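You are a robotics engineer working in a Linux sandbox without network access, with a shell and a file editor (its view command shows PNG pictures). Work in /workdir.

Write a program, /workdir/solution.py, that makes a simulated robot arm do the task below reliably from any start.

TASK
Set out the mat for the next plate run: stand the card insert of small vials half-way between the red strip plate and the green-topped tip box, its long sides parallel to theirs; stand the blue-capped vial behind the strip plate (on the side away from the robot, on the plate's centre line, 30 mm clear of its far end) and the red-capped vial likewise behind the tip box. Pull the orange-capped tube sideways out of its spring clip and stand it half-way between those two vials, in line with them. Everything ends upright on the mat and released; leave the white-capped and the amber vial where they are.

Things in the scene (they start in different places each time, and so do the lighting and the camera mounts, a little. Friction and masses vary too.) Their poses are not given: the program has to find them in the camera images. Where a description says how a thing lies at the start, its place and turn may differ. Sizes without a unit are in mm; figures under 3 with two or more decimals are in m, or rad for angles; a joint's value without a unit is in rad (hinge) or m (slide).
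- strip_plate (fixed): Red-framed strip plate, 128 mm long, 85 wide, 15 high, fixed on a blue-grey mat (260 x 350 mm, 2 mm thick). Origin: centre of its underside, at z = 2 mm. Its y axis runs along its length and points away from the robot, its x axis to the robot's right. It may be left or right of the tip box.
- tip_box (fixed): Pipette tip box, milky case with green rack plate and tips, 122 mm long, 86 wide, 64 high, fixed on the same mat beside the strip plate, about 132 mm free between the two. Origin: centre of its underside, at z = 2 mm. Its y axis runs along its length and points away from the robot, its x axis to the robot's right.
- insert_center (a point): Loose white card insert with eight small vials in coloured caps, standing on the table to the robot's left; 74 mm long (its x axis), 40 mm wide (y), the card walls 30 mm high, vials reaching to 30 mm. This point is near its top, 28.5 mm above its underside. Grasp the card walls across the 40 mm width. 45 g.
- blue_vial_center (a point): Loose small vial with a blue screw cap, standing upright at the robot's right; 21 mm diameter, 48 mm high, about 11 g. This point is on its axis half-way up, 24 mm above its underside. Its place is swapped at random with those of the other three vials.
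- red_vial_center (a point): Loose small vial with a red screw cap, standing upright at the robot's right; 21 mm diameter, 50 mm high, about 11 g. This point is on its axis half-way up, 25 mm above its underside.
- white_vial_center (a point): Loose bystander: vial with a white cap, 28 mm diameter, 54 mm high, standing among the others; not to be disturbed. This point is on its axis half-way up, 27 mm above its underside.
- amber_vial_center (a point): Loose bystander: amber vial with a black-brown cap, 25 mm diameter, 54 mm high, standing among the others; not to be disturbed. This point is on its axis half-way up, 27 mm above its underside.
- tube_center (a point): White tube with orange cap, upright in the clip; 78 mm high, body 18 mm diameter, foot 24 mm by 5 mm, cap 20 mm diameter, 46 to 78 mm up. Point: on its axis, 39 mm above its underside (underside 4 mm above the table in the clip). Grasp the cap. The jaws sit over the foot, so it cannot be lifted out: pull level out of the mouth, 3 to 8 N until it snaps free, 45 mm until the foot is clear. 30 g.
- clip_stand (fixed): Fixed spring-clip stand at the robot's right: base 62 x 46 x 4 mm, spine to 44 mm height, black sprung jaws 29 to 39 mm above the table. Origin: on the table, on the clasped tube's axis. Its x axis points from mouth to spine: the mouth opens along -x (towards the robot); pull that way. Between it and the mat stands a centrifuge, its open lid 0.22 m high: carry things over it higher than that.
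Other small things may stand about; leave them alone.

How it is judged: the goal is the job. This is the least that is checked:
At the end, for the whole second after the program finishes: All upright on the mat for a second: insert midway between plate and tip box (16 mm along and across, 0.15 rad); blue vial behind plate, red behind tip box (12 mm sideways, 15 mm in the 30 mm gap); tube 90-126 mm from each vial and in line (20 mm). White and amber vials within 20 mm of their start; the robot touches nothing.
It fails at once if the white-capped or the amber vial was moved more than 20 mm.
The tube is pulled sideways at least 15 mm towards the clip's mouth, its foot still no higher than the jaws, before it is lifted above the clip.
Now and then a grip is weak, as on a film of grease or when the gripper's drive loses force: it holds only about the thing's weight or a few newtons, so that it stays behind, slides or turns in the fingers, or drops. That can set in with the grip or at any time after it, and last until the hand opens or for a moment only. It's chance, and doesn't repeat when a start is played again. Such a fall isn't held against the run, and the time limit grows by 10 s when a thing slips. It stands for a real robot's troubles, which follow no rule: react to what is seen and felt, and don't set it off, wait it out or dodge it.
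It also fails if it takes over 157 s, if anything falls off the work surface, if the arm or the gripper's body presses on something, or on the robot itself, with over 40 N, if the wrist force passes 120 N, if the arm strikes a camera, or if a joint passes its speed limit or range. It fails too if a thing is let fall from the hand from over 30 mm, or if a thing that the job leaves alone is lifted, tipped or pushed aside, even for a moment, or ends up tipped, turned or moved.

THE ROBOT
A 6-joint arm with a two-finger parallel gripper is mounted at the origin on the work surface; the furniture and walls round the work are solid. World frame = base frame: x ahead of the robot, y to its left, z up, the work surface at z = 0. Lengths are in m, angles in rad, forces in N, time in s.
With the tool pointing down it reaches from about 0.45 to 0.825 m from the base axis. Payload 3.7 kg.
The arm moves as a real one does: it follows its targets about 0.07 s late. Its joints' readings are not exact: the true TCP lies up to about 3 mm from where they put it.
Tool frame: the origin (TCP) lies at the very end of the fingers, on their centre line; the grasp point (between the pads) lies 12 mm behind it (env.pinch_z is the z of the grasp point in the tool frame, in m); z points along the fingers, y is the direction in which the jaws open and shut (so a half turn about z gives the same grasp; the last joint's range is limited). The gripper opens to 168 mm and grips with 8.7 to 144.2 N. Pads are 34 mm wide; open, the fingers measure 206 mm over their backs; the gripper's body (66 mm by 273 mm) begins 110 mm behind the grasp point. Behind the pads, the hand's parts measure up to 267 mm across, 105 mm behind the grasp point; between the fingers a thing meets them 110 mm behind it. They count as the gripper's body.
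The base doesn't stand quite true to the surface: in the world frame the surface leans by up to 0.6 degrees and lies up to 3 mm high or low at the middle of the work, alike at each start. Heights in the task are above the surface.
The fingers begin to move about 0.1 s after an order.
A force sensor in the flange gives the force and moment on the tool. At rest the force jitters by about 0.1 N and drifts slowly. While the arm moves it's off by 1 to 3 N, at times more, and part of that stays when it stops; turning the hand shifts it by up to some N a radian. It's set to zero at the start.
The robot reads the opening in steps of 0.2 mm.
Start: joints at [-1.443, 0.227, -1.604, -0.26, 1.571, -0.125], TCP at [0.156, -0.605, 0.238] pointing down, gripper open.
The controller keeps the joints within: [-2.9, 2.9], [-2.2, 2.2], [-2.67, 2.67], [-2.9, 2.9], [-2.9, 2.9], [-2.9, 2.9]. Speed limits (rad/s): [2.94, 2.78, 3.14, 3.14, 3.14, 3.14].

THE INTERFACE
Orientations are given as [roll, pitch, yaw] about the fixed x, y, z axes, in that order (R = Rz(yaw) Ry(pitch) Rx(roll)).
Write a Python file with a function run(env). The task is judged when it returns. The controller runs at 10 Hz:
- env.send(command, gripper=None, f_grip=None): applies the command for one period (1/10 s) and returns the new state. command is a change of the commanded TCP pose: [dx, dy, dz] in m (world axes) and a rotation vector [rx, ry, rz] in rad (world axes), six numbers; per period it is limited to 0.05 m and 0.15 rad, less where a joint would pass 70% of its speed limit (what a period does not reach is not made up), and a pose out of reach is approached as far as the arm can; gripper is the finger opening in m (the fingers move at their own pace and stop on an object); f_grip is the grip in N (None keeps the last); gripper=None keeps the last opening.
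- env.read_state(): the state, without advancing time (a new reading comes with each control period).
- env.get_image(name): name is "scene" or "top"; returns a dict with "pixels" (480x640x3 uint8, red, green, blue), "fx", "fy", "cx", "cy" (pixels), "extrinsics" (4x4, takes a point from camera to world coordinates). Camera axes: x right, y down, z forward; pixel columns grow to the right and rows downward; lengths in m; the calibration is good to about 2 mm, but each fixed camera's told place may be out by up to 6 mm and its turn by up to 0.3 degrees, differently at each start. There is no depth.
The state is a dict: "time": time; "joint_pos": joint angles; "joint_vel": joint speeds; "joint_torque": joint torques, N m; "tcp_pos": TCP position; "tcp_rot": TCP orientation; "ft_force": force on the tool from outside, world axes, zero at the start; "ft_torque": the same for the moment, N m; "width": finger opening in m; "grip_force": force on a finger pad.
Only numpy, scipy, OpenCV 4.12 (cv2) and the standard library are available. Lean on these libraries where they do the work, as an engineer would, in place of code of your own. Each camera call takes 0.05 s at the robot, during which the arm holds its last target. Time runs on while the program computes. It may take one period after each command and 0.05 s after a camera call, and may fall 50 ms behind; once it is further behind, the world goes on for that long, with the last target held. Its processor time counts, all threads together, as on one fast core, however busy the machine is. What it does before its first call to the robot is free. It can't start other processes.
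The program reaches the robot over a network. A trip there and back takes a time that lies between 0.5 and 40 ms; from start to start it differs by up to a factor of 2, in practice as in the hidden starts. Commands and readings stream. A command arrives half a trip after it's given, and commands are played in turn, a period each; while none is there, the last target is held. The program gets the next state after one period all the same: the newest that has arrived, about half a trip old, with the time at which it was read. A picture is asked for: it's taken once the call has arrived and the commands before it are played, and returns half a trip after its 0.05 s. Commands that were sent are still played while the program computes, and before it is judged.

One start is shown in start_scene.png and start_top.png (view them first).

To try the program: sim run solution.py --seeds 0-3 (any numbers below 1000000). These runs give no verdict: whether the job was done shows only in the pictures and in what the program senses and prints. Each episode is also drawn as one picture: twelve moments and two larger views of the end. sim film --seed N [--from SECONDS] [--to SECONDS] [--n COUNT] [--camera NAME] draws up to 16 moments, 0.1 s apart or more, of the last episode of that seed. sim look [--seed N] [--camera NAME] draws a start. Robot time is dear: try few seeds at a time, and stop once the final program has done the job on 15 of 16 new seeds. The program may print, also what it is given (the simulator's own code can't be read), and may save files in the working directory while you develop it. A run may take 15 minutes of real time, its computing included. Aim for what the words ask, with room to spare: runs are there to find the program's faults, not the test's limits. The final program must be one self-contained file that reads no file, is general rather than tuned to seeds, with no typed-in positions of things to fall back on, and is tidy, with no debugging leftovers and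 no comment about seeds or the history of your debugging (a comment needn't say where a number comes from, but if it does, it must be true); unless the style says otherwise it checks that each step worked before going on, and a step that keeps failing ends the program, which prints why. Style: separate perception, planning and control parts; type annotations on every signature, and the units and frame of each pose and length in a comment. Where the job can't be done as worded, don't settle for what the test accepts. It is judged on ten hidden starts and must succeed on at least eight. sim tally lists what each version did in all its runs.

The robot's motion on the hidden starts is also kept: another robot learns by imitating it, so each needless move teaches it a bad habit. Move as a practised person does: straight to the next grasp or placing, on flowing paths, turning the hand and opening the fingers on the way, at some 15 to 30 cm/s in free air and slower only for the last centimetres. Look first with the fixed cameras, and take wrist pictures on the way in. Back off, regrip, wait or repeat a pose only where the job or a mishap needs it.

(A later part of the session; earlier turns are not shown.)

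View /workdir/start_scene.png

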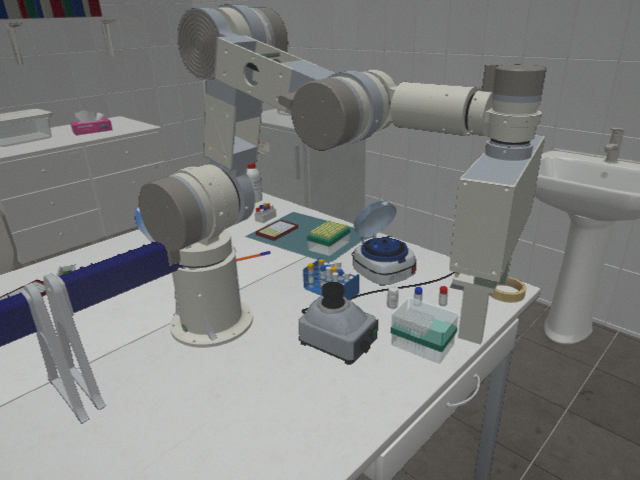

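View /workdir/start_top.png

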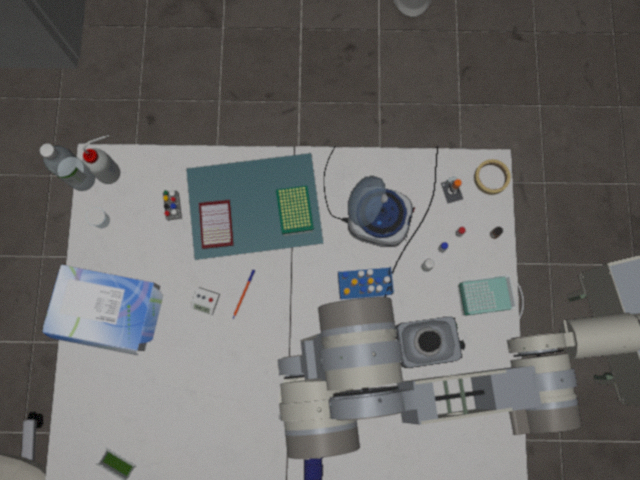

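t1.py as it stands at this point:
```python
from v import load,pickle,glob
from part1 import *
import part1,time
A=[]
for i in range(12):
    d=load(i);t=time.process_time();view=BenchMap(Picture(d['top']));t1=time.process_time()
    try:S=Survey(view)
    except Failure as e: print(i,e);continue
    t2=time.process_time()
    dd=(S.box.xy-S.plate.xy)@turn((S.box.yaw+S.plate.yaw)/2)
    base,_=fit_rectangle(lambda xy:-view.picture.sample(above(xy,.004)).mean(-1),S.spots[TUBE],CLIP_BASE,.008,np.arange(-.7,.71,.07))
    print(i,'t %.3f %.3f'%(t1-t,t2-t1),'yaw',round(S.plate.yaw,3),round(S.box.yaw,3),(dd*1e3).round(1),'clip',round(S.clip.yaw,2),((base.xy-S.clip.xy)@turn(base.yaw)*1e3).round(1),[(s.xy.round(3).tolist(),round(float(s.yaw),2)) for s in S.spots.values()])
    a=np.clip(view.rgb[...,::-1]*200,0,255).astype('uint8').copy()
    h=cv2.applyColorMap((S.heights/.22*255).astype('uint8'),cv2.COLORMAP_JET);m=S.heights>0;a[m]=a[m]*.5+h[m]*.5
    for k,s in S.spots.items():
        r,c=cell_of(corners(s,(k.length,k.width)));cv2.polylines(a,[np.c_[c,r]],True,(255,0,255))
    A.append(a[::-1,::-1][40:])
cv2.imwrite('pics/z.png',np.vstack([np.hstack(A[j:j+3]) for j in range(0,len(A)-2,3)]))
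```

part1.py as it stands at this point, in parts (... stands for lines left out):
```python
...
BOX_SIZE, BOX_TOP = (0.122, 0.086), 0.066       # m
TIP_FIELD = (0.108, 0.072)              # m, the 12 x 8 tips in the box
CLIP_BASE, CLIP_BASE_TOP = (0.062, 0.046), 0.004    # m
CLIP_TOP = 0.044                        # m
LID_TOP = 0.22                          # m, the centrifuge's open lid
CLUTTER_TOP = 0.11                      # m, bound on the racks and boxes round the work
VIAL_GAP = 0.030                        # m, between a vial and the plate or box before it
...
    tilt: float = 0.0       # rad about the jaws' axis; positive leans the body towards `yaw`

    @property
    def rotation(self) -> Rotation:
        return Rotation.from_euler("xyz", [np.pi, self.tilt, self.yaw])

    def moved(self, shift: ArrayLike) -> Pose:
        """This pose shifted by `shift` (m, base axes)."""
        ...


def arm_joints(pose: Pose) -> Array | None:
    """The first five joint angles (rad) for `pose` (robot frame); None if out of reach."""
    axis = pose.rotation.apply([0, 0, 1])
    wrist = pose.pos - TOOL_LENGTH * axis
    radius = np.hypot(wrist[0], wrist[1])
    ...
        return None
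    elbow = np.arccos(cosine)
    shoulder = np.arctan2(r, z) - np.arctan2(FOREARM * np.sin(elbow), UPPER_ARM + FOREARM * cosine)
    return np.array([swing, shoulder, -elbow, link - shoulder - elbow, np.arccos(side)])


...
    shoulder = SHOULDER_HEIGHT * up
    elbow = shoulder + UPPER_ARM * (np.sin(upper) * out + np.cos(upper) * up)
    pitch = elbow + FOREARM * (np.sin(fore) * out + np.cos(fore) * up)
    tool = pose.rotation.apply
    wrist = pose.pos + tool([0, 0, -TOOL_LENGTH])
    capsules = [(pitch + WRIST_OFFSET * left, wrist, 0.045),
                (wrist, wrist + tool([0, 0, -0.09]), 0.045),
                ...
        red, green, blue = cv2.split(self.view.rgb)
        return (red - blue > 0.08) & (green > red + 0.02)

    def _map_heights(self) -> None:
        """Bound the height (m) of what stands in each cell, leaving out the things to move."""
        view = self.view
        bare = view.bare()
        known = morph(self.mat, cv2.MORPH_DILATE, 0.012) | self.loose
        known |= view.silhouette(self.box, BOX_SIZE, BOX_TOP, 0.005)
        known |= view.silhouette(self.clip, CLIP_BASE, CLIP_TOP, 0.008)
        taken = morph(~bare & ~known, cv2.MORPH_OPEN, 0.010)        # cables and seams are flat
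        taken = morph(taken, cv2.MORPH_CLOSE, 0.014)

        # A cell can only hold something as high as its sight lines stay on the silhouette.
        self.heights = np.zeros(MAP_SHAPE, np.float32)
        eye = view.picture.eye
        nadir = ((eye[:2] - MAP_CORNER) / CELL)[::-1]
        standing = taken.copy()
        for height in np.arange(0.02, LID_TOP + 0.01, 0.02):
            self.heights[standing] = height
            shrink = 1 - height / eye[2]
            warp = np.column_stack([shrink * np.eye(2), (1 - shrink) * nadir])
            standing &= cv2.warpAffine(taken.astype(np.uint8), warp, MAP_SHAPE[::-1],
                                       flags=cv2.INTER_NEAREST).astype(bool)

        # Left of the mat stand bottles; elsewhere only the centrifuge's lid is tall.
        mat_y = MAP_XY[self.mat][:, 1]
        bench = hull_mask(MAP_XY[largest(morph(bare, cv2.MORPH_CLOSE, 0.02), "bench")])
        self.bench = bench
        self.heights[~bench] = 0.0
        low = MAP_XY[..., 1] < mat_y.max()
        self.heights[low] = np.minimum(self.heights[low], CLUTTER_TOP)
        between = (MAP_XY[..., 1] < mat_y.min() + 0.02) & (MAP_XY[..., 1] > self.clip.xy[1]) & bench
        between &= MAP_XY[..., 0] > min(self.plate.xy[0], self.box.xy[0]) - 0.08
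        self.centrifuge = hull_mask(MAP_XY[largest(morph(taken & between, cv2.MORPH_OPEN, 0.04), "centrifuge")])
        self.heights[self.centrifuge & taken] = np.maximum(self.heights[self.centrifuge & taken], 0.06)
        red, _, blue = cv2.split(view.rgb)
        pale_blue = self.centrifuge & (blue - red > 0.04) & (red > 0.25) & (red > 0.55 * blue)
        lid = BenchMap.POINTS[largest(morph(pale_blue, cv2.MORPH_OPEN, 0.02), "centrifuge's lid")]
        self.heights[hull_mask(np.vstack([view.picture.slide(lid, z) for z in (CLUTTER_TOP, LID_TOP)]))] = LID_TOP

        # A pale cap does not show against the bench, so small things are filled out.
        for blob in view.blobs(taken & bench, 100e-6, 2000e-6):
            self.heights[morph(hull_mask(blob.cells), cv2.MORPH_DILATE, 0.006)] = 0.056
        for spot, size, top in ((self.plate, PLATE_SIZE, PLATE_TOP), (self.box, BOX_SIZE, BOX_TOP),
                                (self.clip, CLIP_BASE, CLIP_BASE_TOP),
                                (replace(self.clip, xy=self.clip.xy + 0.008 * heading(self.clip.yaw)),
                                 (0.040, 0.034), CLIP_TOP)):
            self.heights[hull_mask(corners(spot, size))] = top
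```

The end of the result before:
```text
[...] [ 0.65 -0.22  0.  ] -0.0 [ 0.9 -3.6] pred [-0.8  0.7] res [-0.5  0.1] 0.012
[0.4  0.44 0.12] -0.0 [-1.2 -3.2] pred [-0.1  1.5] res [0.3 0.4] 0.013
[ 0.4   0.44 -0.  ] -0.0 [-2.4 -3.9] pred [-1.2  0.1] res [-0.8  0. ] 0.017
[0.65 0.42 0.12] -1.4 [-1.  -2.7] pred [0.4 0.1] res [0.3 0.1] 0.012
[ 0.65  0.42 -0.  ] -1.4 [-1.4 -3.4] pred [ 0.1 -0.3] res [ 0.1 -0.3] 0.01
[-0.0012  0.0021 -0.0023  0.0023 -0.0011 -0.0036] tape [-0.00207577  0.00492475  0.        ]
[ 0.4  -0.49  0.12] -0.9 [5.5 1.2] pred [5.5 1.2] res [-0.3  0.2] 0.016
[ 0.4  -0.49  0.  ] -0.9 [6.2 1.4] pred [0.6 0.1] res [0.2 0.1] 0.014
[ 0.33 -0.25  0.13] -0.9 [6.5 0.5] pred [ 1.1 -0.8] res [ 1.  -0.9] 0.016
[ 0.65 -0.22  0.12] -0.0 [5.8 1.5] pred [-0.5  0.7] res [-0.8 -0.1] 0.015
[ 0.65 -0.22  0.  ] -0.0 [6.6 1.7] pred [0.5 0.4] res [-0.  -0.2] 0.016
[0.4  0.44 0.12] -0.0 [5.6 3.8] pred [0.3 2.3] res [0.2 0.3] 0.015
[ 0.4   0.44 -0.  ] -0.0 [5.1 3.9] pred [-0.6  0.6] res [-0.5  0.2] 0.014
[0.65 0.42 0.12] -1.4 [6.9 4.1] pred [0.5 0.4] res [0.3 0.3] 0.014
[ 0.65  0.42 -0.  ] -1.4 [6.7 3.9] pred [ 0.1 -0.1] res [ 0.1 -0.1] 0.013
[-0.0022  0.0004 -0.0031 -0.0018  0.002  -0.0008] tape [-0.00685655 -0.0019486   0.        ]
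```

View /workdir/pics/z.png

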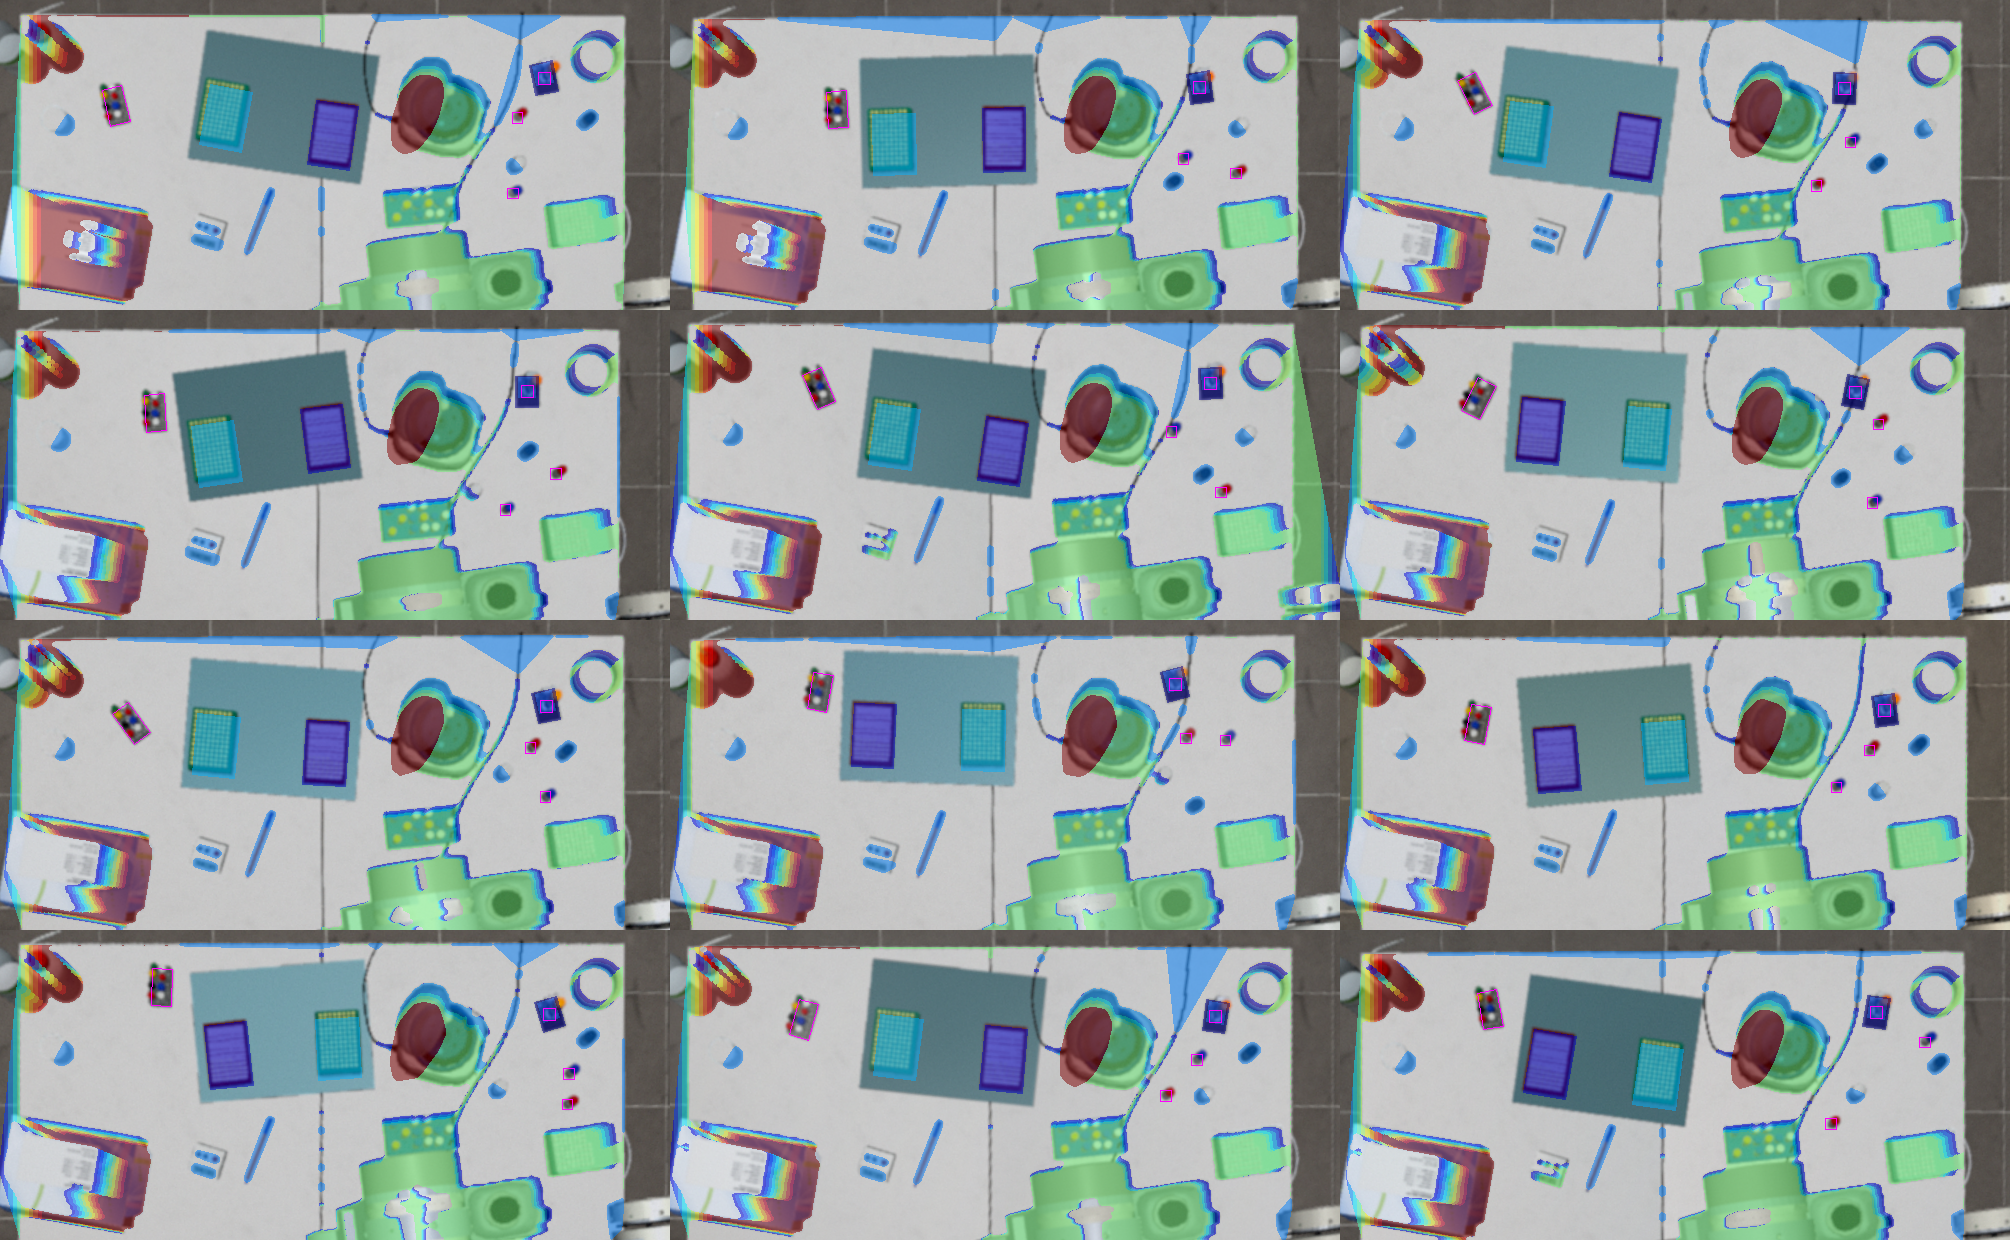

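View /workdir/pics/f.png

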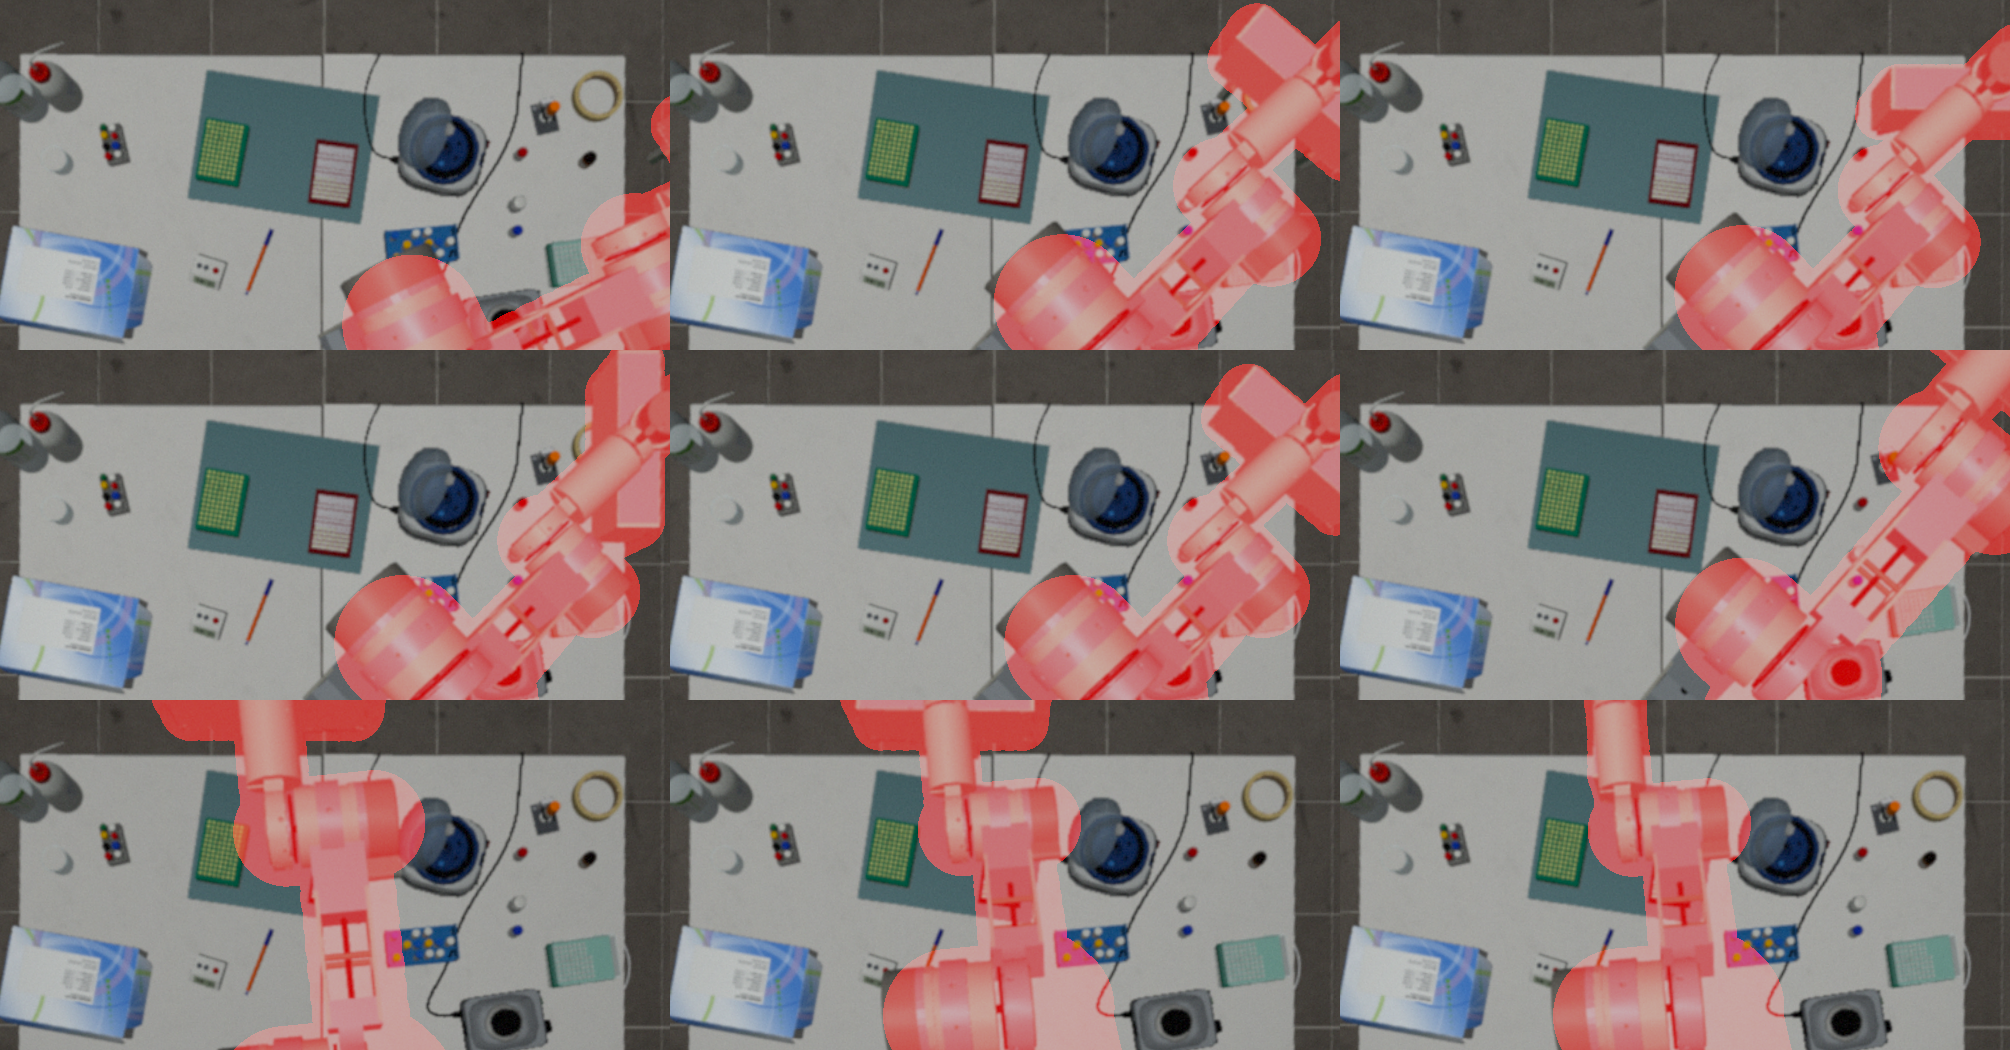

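```bash
cd /workdir; python3 - <<'E'
s=open('part1.py').read()
a=s.index('    def _map_heights');
s=s[:a]+'''    def _map_heights(self) -> None:
        """Bound the height (m) of what stands in each cell, leaving out the things to move."""
        view = self.view
        bare = view.bare()
        surface = largest(morph(morph(bare, cv2.MORPH_OPEN, 0.02), cv2.MORPH_CLOSE, 0.02), "bench")
        self.bench = morph(hull_mask(MAP_XY[surface]), cv2.MORPH_ERODE, 0.016)
        dark = view.grey < 0.62
        cables = morph(morph(dark, cv2.MORPH_TOPHAT, 0.010), cv2.MORPH_DILATE, 0.006)
        known = morph(self.mat, cv2.MORPH_DILATE, 0.012) | self.loose
        known |= view.silhouette(self.box, BOX_SIZE, BOX_TOP, 0.005)
        known |= view.silhouette(self.clip, CLIP_BASE, CLIP_TOP, 0.008)
        taken = morph(~bare & ~known & ~cables, cv2.MORPH_OPEN, 0.010)
        self.heights = self._heights_within(morph(taken, cv2.MORPH_CLOSE, 0.014)) * self.bench
        taken &= self.bench

        # Bottles stand to the left of the mat; elsewhere only the centrifuge's lid is tall.
        x, y = np.moveaxis(MAP_XY, -1, 0)
        low = y < y[self.mat].max()
        self.heights[low] = np.minimum(self.heights[low], CLUTTER_TOP)
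        between = (y < y[self.mat].min() + 0.02) & (y > self.clip.xy[1]) & (x > self.clip.xy[0] - 0.17)
        machine = morph(morph(taken & between, cv2.MORPH_CLOSE, 0.014), cv2.MORPH_OPEN, 0.04)
        self.centrifuge = hull_mask(MAP_XY[largest(machine, "centrifuge")])
        red, _, blue = cv2.split(view.rgb)
        pale_blue = self.centrifuge & (blue - red > 0.04) & (red > 0.25) & (red > 0.55 * blue)
        lid = BenchMap.POINTS[largest(morph(pale_blue, cv2.MORPH_OPEN, 0.02), "centrifuge's lid")]
        lid = np.vstack([view.picture.slide(lid, height) for height in (CLUTTER_TOP, LID_TOP)])
        self.heights[hull_mask(lid)] = LID_TOP

        # A white cap does not show against the bench, so small things are filled out.
        for blob in view.blobs(taken, 120e-6, 1600e-6):
            filled = morph(hull_mask(blob.cells), cv2.MORPH_DILATE, 0.006)
            self.heights[filled] = np.maximum(self.heights[filled], BYSTANDER_TOP)
        jaws = replace(self.clip, xy=self.clip.xy + 0.008 * heading(self.clip.yaw))
        for spot, size, top in ((self.plate, PLATE_SIZE, PLATE_TOP), (self.box, BOX_SIZE, BOX_TOP),
                                (self.clip, CLIP_BASE, CLIP_BASE_TOP), (jaws, CLIP_JAWS, CLIP_TOP)):
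            self.heights[hull_mask(corners(spot, size))] = top

    def _heights_within(self, silhouettes: Array) -> Array:
        """How high (m) a thing can stand in each cell and still be seen within `silhouettes`."""
        eye = self.view.picture.eye
        nadir = ((eye[:2] - MAP_CORNER) / CELL)[::-1]
        heights = np.zeros(MAP_SHAPE, np.float32)
        standing = silhouettes.copy()
        for height in np.arange(0.02, LID_TOP + 0.01, 0.02):
            heights[standing] = height
            shrink = 1 - height / eye[2]
            warp = np.column_stack([shrink * np.eye(2), (1 - shrink) * nadir])
            standing &= cv2.warpAffine(silhouettes.astype(np.uint8), warp, MAP_SHAPE[::-1],
                                       flags=cv2.INTER_NEAREST).astype(bool)
        return heights
'''
s=s.replace("CLIP_TOP = 0.044                        # m\n","CLIP_JAWS, CLIP_TOP = (0.040, 0.034), 0.044         # m: its jaws and spine\nBYSTANDER_TOP = 0.054                   # m, the white and the amber vial\n")
s=s.replace('''    def rotation(self) -> Rotation:
        return Rotation.from_euler("xyz", [np.pi, self.tilt, self.yaw])
''','''    def axes(self) -> Array:
        """Rotation matrix: the tool's x, y and z axes as columns, in base axes."""
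        (cy, sy), (ct, st) = heading(self.yaw), heading(self.tilt)
        return np.array([[cy * ct, sy, -cy * st], [sy * ct, -cy, -sy * st], [-st, 0, -ct]])
''')
s=s.replace("axis = pose.rotation.apply([0, 0, 1])","across, _, axis = pose.axes.T")
s=s.replace("The first five joint angles","The joint angles")
s=s.replace("    return np.array([swing, shoulder, -elbow, link - shoulder - elbow, np.arccos(side)])","""    along = np.append(np.sin(link) * heading(swing), np.cos(link))
    spin = np.arctan2(-along @ pose.axes[:, 1], along @ across)
    return np.array([swing, shoulder, -elbow, link - shoulder - elbow, np.arccos(side), spin])""")
s=s.replace("    tool = pose.rotation.apply\n","    tool = pose.axes.dot\n")
open('part1.py','w').write(s)
E
cat > part2.py <<'E'


# ======================================================================================
# Planning
# ======================================================================================

JAW_SLACK = 0.016           # m, opening beyond a thing's width when going down round it
RELEASE_SLACK = 0.012       # m, the same when letting go
PULL_LENGTH = 0.053         # m, out of the clip: the tube's foot is clear after 45 mm
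JOINT_LIMITS = np.array([2.7, 2.0, 2.62, 2.7, 2.7, 2.6])    # rad, a little inside the controller's
YAWS = np.radians(np.arange(0, 360, 10))                    # rad, tried for round things

FAST, ACCELERATION = 0.30, 0.8      # m/s and m/s^2, in free air
TURN_SPEED, JOINT_SPEED = 1.3, 1.5  # rad/s, of the hand and of any joint
HEADROOM = 0.02                     # m, over what is passed


def plan_layout(survey: Survey) -> dict[Kind, Spot]:
    """Where each thing is to stand (seen frame)."""
    plate, box = survey.plate, survey.box

    def behind(spot: Spot, length: float, kind: Kind) -> Array:
        return spot.xy + (length / 2 + VIAL_GAP + kind.width / 2) * heading(spot.yaw)

    blue, red = behind(plate, PLATE_SIZE[0], BLUE_VIAL), behind(box, BOX_SIZE[0], RED_VIAL)
    places = {BLUE_VIAL: blue, RED_VIAL: red, INSERT: (plate.xy + box.xy) / 2, TUBE: (blue + red) / 2}
    return {kind: Spot(xy, (plate.yaw + box.yaw) / 2, MAT_THICKNESS) for kind, xy in places.items()}


def footprint(kind: Kind, spot: Spot) -> tuple[tuple[float, float], float]:
    """Size and top height (m) of the box that holds a thing as it rests at `spot`."""
    if spot.lying:
        return (kind.height, kind.width), spot.floor + kind.width
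    return (kind.length, kind.width), spot.floor + kind.height


@dataclass(frozen=True)
class Hold:
    """How the hand holds a thing, in the thing's frame (origin under its foot, z up its axis)."""
    kind: Kind
    offset: tuple[float, float, float]      # m: the TCP
    yaw: float = 0.0                        # rad: 0 or pi
    tilt: float = 0.0                       # rad

    def hand_at(self, spot: Spot) -> Pose:
        """The hand's pose (seen frame) when the thing rests at `spot`."""
        x, y, z = self.offset
        tilt = self.tilt
        if spot.lying:
            x, z = z - self.kind.height / 2, self.kind.width / 2 - x
            tilt += np.pi / 2 * np.cos(self.yaw)
        return facing(Pose(above(spot.xy + turn(spot.yaw) @ [x, y], spot.floor + z), spot.yaw + self.yaw, tilt))


def facing(pose: Pose) -> Pose:
    """`pose` with its yaw counted so that the last joint turns through its middle."""
    bearing = np.arctan2(pose.pos[1], pose.pos[0])
    return replace(pose, yaw=float(bearing + wrap(pose.yaw - bearing)))


def reachable(pose: Pose) -> bool:
    """Whether the arm can take `pose` (robot frame) within its joints' ranges."""
    joints = arm_joints(pose)
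    return joints is not None and bool(np.all(np.abs(joints) < JOINT_LIMITS)) and joints[2] < -0.3


class Obstacles:
    """Heights (m) of everything on the bench but the thing being handled; seen frame."""

    def __init__(self, survey: Survey, others: dict[Kind, Spot]) -> None:
        self.heights = survey.heights.copy()
        for kind, spot in others.items():
            size, top = footprint(kind, spot)
            self.heights[hull_mask(corners(spot, size))] = top
        coarse = np.s_[::2, ::2]
        self._xy = MAP_XY[coarse]
        self._tops = cv2.dilate(self.heights, np.ones((2, 2), np.uint8))[coarse]
        self._sides = cv2.erode(self._tops, np.ones((3, 3), np.uint8))
        self._flyover = np.where(survey.centrifuge[coarse], LID_TOP, self._tops).astype(np.float32)

    def points_near(self, xy: Array, radius: float) -> Array:
        """Points (m) on the tops and sides of the obstacles within `radius` (m) of xy."""
        near = (np.sum((self._xy - xy) ** 2, axis=-1) < radius ** 2) & (self._tops > 0.005)
        cells, tops, sides = self._xy[near], self._tops[near], self._sides[near]
        points = [above(cells, tops)]
        for height in np.arange(0.01, LID_TOP, 0.02):
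            points.append(above(cells[(sides < height) & (height < tops)], height))
        return np.vstack(points).astype(np.float32)

    def highest(self, xy: Array, radius: float, flyover: bool = False) -> Array:
        """The greatest height (m) within `radius` (m) of each of the points xy (m, n x 2).

        With `flyover`, the whole centrifuge counts as being as high as its lid.
        """
        tops = self._flyover if flyover else self._tops
        kernel = disc(radius)
        padded = np.pad(tops, len(kernel) // 2)
        return np.array([(padded[row // 2:row // 2 + len(kernel), column // 2:column // 2 + len(kernel)]
                          * kernel).max() for row, column in zip(*cell_of(xy))])


def clearance_cost(hand: Pose, opening: float, points: Array) -> float:
    """Cost of coming near `points` (m) with the hand at `opening` (m); infinite if it hits."""
    if not (reachable(hand) and reachable(hand.moved([0, 0, 0.1]))):
        return np.inf
    x, y, z = hand.axes.T.astype(np.float32) @ (points - hand.pos.astype(np.float32)).T
    x, y = np.abs(x), np.abs(y)

    def distance(*excess: Array) -> float:
        outside = np.sqrt(sum(np.maximum(part, 0) ** 2 for part in excess))
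        return float(np.min(outside + np.minimum(np.maximum.reduce(excess), 0), initial=1.0))

    fingers = distance(x - PAD_WIDTH / 2, y - opening / 2 - FINGER_THICKNESS, z)
    body = distance(x - BODY_SIZE[0] / 2, y - BODY_SIZE[1] / 2, z + BODY_NEAR)
    if min(fingers, body) < -0.004:
        return np.inf
    return (max(0.0, 0.014 - fingers) / 0.003) ** 2 + (max(0.0, 0.030 - body) / 0.008) ** 2


@dataclass(frozen=True)
class Transfer:
    """One pick and place; poses in the seen frame."""
    hold: Hold
    pick: Pose
    place: Pose
    goal: Spot
    cost: float


def grasps(kind: Kind, spot: Spot, clip: Spot | None) -> list[tuple[Hold, Spot, float]]:
    """Ways to take a thing so that it can be stood up: hold, thing's pose, and a cost."""
    upright = Hold(kind, (0.0, 0.0, kind.tip_height))
    if clip is not None:    # The jaws close along the pull, so that it does not rely on friction.
        return [(upright, replace(spot, yaw=clip.yaw + side * np.pi / 2), 0.0) for side in (-1, 1)]
    if kind is INSERT:      # Leaning the hand swings its body clear of tall neighbours.
        return [(Hold(kind, (0.025 * lean, 0.0, kind.tip_height + PAD_WIDTH / 4 * abs(lean)),
                      flip, lean * np.cos(flip)), spot, 8 * abs(lean))
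                for lean in (0.0, -0.2, 0.2, -0.35, 0.35, -0.5, 0.5) for flip in (0.0, np.pi)]
    return [(upright, replace(spot, yaw=yaw), 0.0) for yaw in YAWS]


def plan_transfer(options: list[tuple[Hold, Spot, float]], goals: list[Spot],
                  obstacles: Obstacles, hand: Pose) -> Transfer | None:
    """The grasp and the goal that keep clear of things and turn the hand least."""
    kind = options[0][0].kind
    clouds: dict[tuple[float, ...], Array] = {}
    costs: dict[tuple[float, ...], float] = {}

    def cost_at(pose: Pose, spot: Spot, slack: float) -> float:
        if tuple(spot.xy) not in clouds:
            clouds[tuple(spot.xy)] = obstacles.points_near(spot.xy, 0.26)
        key = (*pose.pos.round(4), round(pose.yaw, 3), round(pose.tilt, 3))
        if key not in costs:
            costs[key] = clearance_cost(pose, kind.grip_width + slack, clouds[tuple(spot.xy)])
        return costs[key]

    picks = []
    for hold, spot, cost in options:
        pick = hold.hand_at(spot)
        picks.append((cost + cost_at(pick, spot, JAW_SLACK) + abs(pick.yaw - hand.yaw), hold, pick))
    best = None
    for pick_cost, hold, pick in sorted(picks, key=lambda entry: entry[0])[:8]:
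        for goal in goals:
            place = hold.hand_at(goal)
            cost = pick_cost + 0.7 * abs(place.yaw - pick.yaw)
            if cost < (best.cost if best else np.inf):
                cost += cost_at(place, goal, RELEASE_SLACK)
            if cost < (best.cost if best else np.inf):
                best = Transfer(hold, pick, place, goal, cost)
    return best


def goal_turns(kind: Kind, goal: Spot) -> list[Spot]:
    """`goal` at each of the headings that are equally good for the thing."""
    yaws = (goal.yaw, goal.yaw + np.pi) if kind is INSERT else YAWS
    return [replace(goal, yaw=yaw) for yaw in yaws]


def plan_path(start: Pose, end: Pose, obstacles: Obstacles, hang: float) -> list[Pose]:
    """An arch from `start` to `end` (robot frame), for a load that hangs `hang` (m) below the TCP.

    It rises straight until clear of the neighbours, and turns the hand only above them.
    """
    span = end.pos[:2] - start.pos[:2]
    shares = np.linspace(0, 1, 41)
    track = start.pos[:2] + shares[:, None] * span
    sag = BODY_SIZE[0] * max(abs(np.sin(start.tilt)), abs(np.sin(end.tilt)))
    needed = np.maximum(obstacles.highest(track, 0.044, flyover=True) + hang,
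                        obstacles.highest(track, 0.15) + sag - BODY_NEAR) + HEADROOM
    own = BYSTANDER_TOP + hang + HEADROOM / 2
    straights = [max(pose.pos[2], own, obstacles.highest(pose.pos[None], 0.16)[0] + sag - BODY_NEAR + HEADROOM / 2)
                 for pose in (start, end)]
    room = min(0.03, np.linalg.norm(span) / 2)
    cruise = max(needed.max(), *(z + room * (z > pose.pos[2]) for z, pose in zip(straights, (start, end))))

    def bend(low: float, needs: Array) -> Array:
        """The widest quarter arch (share of the span, height) from `low` up to the cruise."""
        t = np.linspace(0, 1, 30)
        for width in (0.5, 0.4, 0.3, 0.22, 0.15, 0.1):
            share, height = width * t ** 2, low + (cruise - low) * (2 * t - t ** 2)
            away = share * np.linalg.norm(span) > 0.015
            if np.all(height[away] >= np.interp(share[away], shares, needs) - HEADROOM / 2):
                break
        return np.column_stack([share, height])

    rise, fall = bend(straights[0], needed), bend(straights[1], needed[::-1])[::-1]
    fall[:, 0] = 1 - fall[:, 0]
    arch = np.vstack([rise, np.linspace(rise[-1], fall[0], 20)[1:-1], fall])
    points = np.column_stack([start.pos[:2] + arch[:, :1] * span, arch[:, 1]])
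    run = np.append(0, np.cumsum(np.linalg.norm(np.diff(points, axis=0), axis=1) + 1e-6))
    blend = (1 - np.cos(np.pi * run / run[-1])) / 2
    turning = [Pose(point, start.yaw + part * (end.yaw - start.yaw), start.tilt + part * (end.tilt - start.tilt))
               for point, part in zip(points, blend)]
    return [start, *turning, end]


def time_path(path: list[Pose], zones: Iterable[tuple[float, float]] = (), speed: float = FAST) -> list[Pose]:
    """The poses, one per period, that run along `path` (robot frame) from rest to rest.

    Each zone is a distance (m) before the end and the speed (m/s) to keep to within it.
    """
    lever = FAST / TURN_SPEED       # m per rad: makes turning count as travel
    knots = np.array([[*pose.pos, lever * pose.yaw, 2 * lever * pose.tilt] for pose in path])
    run = np.append(0, np.cumsum(np.linalg.norm(np.diff(knots, axis=0), axis=1) + 1e-9))

    def resample(at: Array) -> Array:
        return np.column_stack([np.interp(at, run, column) for column in knots.T])

    def poses(rows: Array) -> list[Pose]:
        return [Pose(row[:3], row[3] / lever, row[4] / lever / 2) for row in rows]

    at, step = np.linspace(0, run[-1], max(int(run[-1] / 0.002), 8), retstep=True)
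    rows = resample(at)
    tangents = np.gradient(rows[:, :3], step, axis=0)
    curvature = ndimage.uniform_filter1d(np.linalg.norm(np.gradient(tangents, step, axis=0), axis=1), 9)
    limit = np.minimum(speed, np.sqrt(1.5 * ACCELERATION / (curvature + 1e-6)))
    sparse = np.linspace(0, run[-1], max(int(run[-1] / 0.025), 3))
    joints = [arm_joints(pose) for pose in poses(resample(sparse))]
    if any(angles is None for angles in joints):
        raise Failure("a path leaves the arm's reach")
    rates = np.abs(np.gradient(np.unwrap(joints, axis=0), sparse, axis=0)).max(axis=1)
    limit = np.minimum(limit, JOINT_SPEED / (np.interp(at, sparse, rates) + 1e-6))
    for distance, slow in zones:
        limit = np.where(run[-1] - at <= distance, np.minimum(limit, slow), limit)
    limit[[0, -1]] = 0.0

    gain = 2 * ACCELERATION * at
    squared = np.minimum(np.minimum.accumulate(limit ** 2 - gain) + gain,
                         np.minimum.accumulate((limit ** 2 + gain)[::-1])[::-1] - gain)
    speeds = np.sqrt(np.maximum(squared, 0))
    times = np.append(0, np.cumsum(2 * step / (speeds[1:] + speeds[:-1])))
    ticks = np.linspace(0, times[-1], int(np.ceil(times[-1] / PERIOD)) + 1)[1:]
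    return poses(resample(np.interp(ticks, times, at)))


# ======================================================================================
# Control
# ======================================================================================

TOUCH_FORCE = 3.5       # N, rise in upward force that means contact
KNOCK_FORCE = 25.0      # N, change in force that means the hand has run into something


class Robot:
    """The arm, the gripper and the cameras.  Poses are in the robot frame."""

    def __init__(self, env: Any) -> None:
        self.env = env
        self.state = env.read_state()
        self.target = self.measured()

    def measured(self) -> Pose:
        """The hand's pose as the arm reads it."""
        axes = Rotation.from_euler("xyz", self.state["tcp_rot"]).as_matrix()
        yaw = np.arctan2(axes[0, 1], -axes[1, 1])
        return facing(Pose(np.array(self.state["tcp_pos"]), yaw, float(np.arctan2(-axes[2, 0], -axes[2, 2]))))

    @property
    def force(self) -> Array:
        """Force on the tool (N, base axes)."""
        return np.array(self.state["ft_force"])

    @property
    def width(self) -> float:
        """Finger opening (m)."""
        return float(self.state["width"])

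    def step(self, pose: Pose | None = None, opening: float | None = None, grip: float | None = None) -> None:
        """For one period, aim at `pose`, `opening` (m) and `grip` (N); None keeps the last."""
        pose = pose or self.target
        spin = Rotation.from_matrix(pose.axes @ self.target.axes.T).as_rotvec()
        self.state = self.env.send(np.concatenate([pose.pos - self.target.pos, spin]), opening, grip)
        self.target = pose

    def follow(self, poses: list[Pose], opening: float | None = None,
               stop: Callable[[], bool] | None = None) -> bool:
        """Run through `poses`; False if it braked because `stop` said so."""
        for index, pose in enumerate(poses):
            moving = np.linalg.norm(pose.pos - self.target.pos) > 0.008
            self.step(pose, opening)
            if stop is not None and stop():
                if moving and index + 1 < len(poses):
                    self.follow(time_path([pose, poses[index + 1]]))
                return False
        return True

    def picture(self, camera: str = "top", frames: int = 1) -> Picture:
        """A picture from a fixed camera; the state is renewed to go with it."""
        picture = Picture([self.env.get_image(camera) for _ in range(frames)])
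        self.state = self.env.read_state()
        return picture

    def settle_fingers(self) -> None:
        """Wait until the fingers have stopped."""
        for _ in range(15):
            before = self.width
            self.step()
            if abs(self.width - before) < 0.0007:
                return

    def holds(self, kind: Kind) -> bool:
        """Whether the fingers are stopped by something as wide as the thing."""
        return 0.6 * kind.grip_width < self.width < kind.grip_width + 0.008


class Job:
    """Carries the task out, one thing after another, checking each step."""

    def __init__(self, env: Any) -> None:
        self.robot = Robot(env)
        self.survey = Survey(BenchMap(self.robot.picture(frames=2)))
        self.calibration = Calibration(self.survey.view.picture.eye)
        self.spots = dict(self.survey.spots)
        self.goals = plan_layout(self.survey)

    def run(self) -> None:
        vials = sorted((BLUE_VIAL, RED_VIAL), key=lambda kind: self.spots[kind].xy[1])
        for kind in (*vials, INSERT, TUBE):
            self.move(kind)
        r = self.robot
        r.follow(time_path([r.target, r.target.moved([0, 0, .1]), r.target.moved([0, .25, .2])]))
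        r.picture()

    def sight(self) -> Picture:
        picture = self.robot.picture()
        sighting = sight_hand(picture, self.robot.measured())
        if sighting:
            self.calibration.add(*sighting)
        return picture

    def move(self, kind: Kind) -> None:
        robot = self.robot
        obstacles = Obstacles(self.survey, {k: s for k, s in self.spots.items() if k is not kind})
        clip = self.survey.clip if kind is TUBE else None
        plan = plan_transfer(grasps(kind, self.spots[kind], clip), goal_turns(kind, self.goals[kind]),
                             obstacles, robot.target)
        print(kind.name, round(robot.state["time"], 1), plan.pick, plan.place, plan.cost)
        opening = kind.grip_width + JAW_SLACK
        if not self.calibration.sightings:
            hover = plan.pick.moved([0, 0, 0.065])
            robot.follow(time_path(plan_path(robot.target, hover, obstacles, 0.0)), opening)
            robot.step()
            self.sight()
            pick = self.calibration.to_robot(plan.pick)
            path = [robot.target, pick.moved([0, 0, 0.042]), pick]
        else:
            pick = self.calibration.to_robot(plan.pick)
            path = plan_path(robot.target, pick, obstacles, 0.0)
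        robot.follow(time_path(path, [(0.04, 0.12)]), opening)
        robot.step(opening=0.0, grip=kind.grip_force)
        self.sight()
        robot.settle_fingers()
        print('  grip', robot.width, robot.state['grip_force'])
        if clip:
            out = np.append(-PULL_LENGTH * heading(clip.yaw), 0.001)
            robot.follow(time_path([robot.target, robot.target.moved(out)], speed=0.06))
        place = self.calibration.to_robot(plan.place)
        poses = time_path(plan_path(robot.target, place, obstacles, kind.tip_height), [(0.035, 0.07), (0.006, 0.025)])
        if not robot.follow(poses, stop=lambda: not robot.holds(kind)):
            print('  LOST', robot.state['time'])
        base = robot.force[2]
        for i in range(8):
            if robot.force[2] - base > TOUCH_FORCE:
                break
            robot.step(robot.target.moved([0, 0, -0.0006]))
        print('  down', i, robot.force)
        robot.step(opening=kind.grip_width + RELEASE_SLACK)
        self.sight()
        robot.settle_fingers()
        self.spots[kind] = plan.goal


def run(env: Any) -> None:
    """Do the job, or say why it could not be done."""
    try:
        Job(env).run()
    except Failure as failure:
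        print(f"Stopped: {failure}")
E
cat > harness.py <<'E'


# ---- dev harness
import pickle as _pk
_run=run
class _Env:
    def __init__(s,e): s.e=e;s.log=[];s.ims=[];s.pinch_z=e.pinch_z;s.g=None;s.f=None
    def read_state(s): return s.e.read_state()
    def send(s,c,g=None,f=None):
        s.g=s.g if g is None else g; s.f=s.f if f is None else f
        st=s.e.send(c,g,f);s.log.append((np.array(c),s.g,s.f,st));return st
    def get_image(s,n):
        im=s.e.get_image(n);s.ims.append((n,im,s.e.read_state()));return im
def run(env):
    e=_Env(env)
    try: _run(e)
    finally:
        e.get_image('top');e.get_image('scene')
        key=int(e.ims[0][1]['extrinsics'][0,3]*1e6);print('key',key)
        _pk.dump((e.log,e.ims),open('data/r%d.pkl'%key,'wb'))
E
cat part1.py part2.py harness.py > dev.py; python3 t1.py | cut -c1-60; sim run dev.py --seeds 0
```

View /workdir/pics/z.png

```text
0 t 0.084 0.143 yaw -0.137 -0.181 [2.000e-01 2.176e+02] clip
1 t 0.113 0.133 yaw 0.008 0.024 [ -5.8 219.9] clip 0.15 [-1.
2 t 0.039 0.135 yaw -0.15 -0.131 [ -3.6 216.2] clip -0.03 [-
3 t 0.062 0.130 yaw 0.128 0.136 [ -1.5 219.7] clip -0.0 [-0.
4 t 0.030 0.141 yaw -0.152 -0.143 [ -2.9 218.5] clip 0.04 [-
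5 t 0.021 0.142 yaw -0.098 -0.085 [   5.3 -212.5] clip -0.2 
6 t 0.028 0.137 yaw -0.06 -0.092 [ -2.  220.1] clip 0.21 [-0
7 t 0.022 0.132 yaw -0.045 -0.017 [  -1.8 -219.4] clip 0.23 
8 t 0.023 0.218 yaw 0.08 0.069 [  -1.6 -216.4] clip 0.13 [-0
9 t 0.035 0.133 yaw 0.099 0.053 [  -2.3 -220. ] clip 0.3 [-0
10 t 0.024 0.127 yaw -0.086 -0.118 [  2.6 212.7] clip -0.15 
11 t 0.036 0.136 yaw -0.165 -0.138 [   7.6 -218.1] clip -0.1
seed 0: ran (32.72 s, 0.21 s of it while the program computed)
  peaks (forces smoothed over 0.04 s; joint_speed as a share of its limit): {'wrist_N': 54.4, 'joint_speed': 0.43}
  printed:
    red vial 0.1 Pose(pos=array([ 0.48334593, -0.3160105 ,  0.01783984]), yaw=-1.2217304763960306, tilt=0.0) Pose(pos=array([0.58235189, 0.24911641, 0.01718418]), yaw=-0.34906585039886423, tilt=0.0) 0.7071171207932578
      grip 0.020048 14.909906442267129
      down 2 [-6.03939658 -1.5058565   7.59609241]
    blue vial 8.6 Pose(pos=array([ 0.33208814, -0.30666482,  0.01718434]), yaw=0.34906585039886595, tilt=0.0) Pose(pos=array([0.5516488 , 0.03834515, 0.01819953]), yaw=0.34906585039886584, tilt=0.0) 13.702294818476663
      grip 0.020048 14.94845426408574
      down 1 [-7.97695984 -4.3176285   8.01414658]
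    insert 16.6 Pose(pos=array([0.5068071 , 0.48679532, 0.00759853]), yaw=0.23133031907314272, tilt=np.float64(0.0)) Pose(pos=array([0.46529425, 0.15983927, 0.01119804]), yaw=-0.1574062074752408, tilt=np.float64(0.0)) 0.38985109990959155
      grip 0.040991 19.955943524837494
      down 3 [-7.65430874 -2.63630139 11.76090058]
    tube 23.6 Pose(pos=array([ 0.56229628, -0.36898851,  0.05944172]), yaw=-1.3707653373073154, tilt=0.0) Pose(pos=array([0.56700035, 0.14373078, 0.05469186]), yaw=-1.3962634015954642, tilt=0.0) 1.7612687953113781
      grip 0.040632999999999996 29.902529154569493
      LOST 28.425
      down 7 [-0.16793717 -0.29048853 -0.48045802]
    key 105409
seed 0 drawn, picture: /workdir/pics/film_17_0.png
1 run
```

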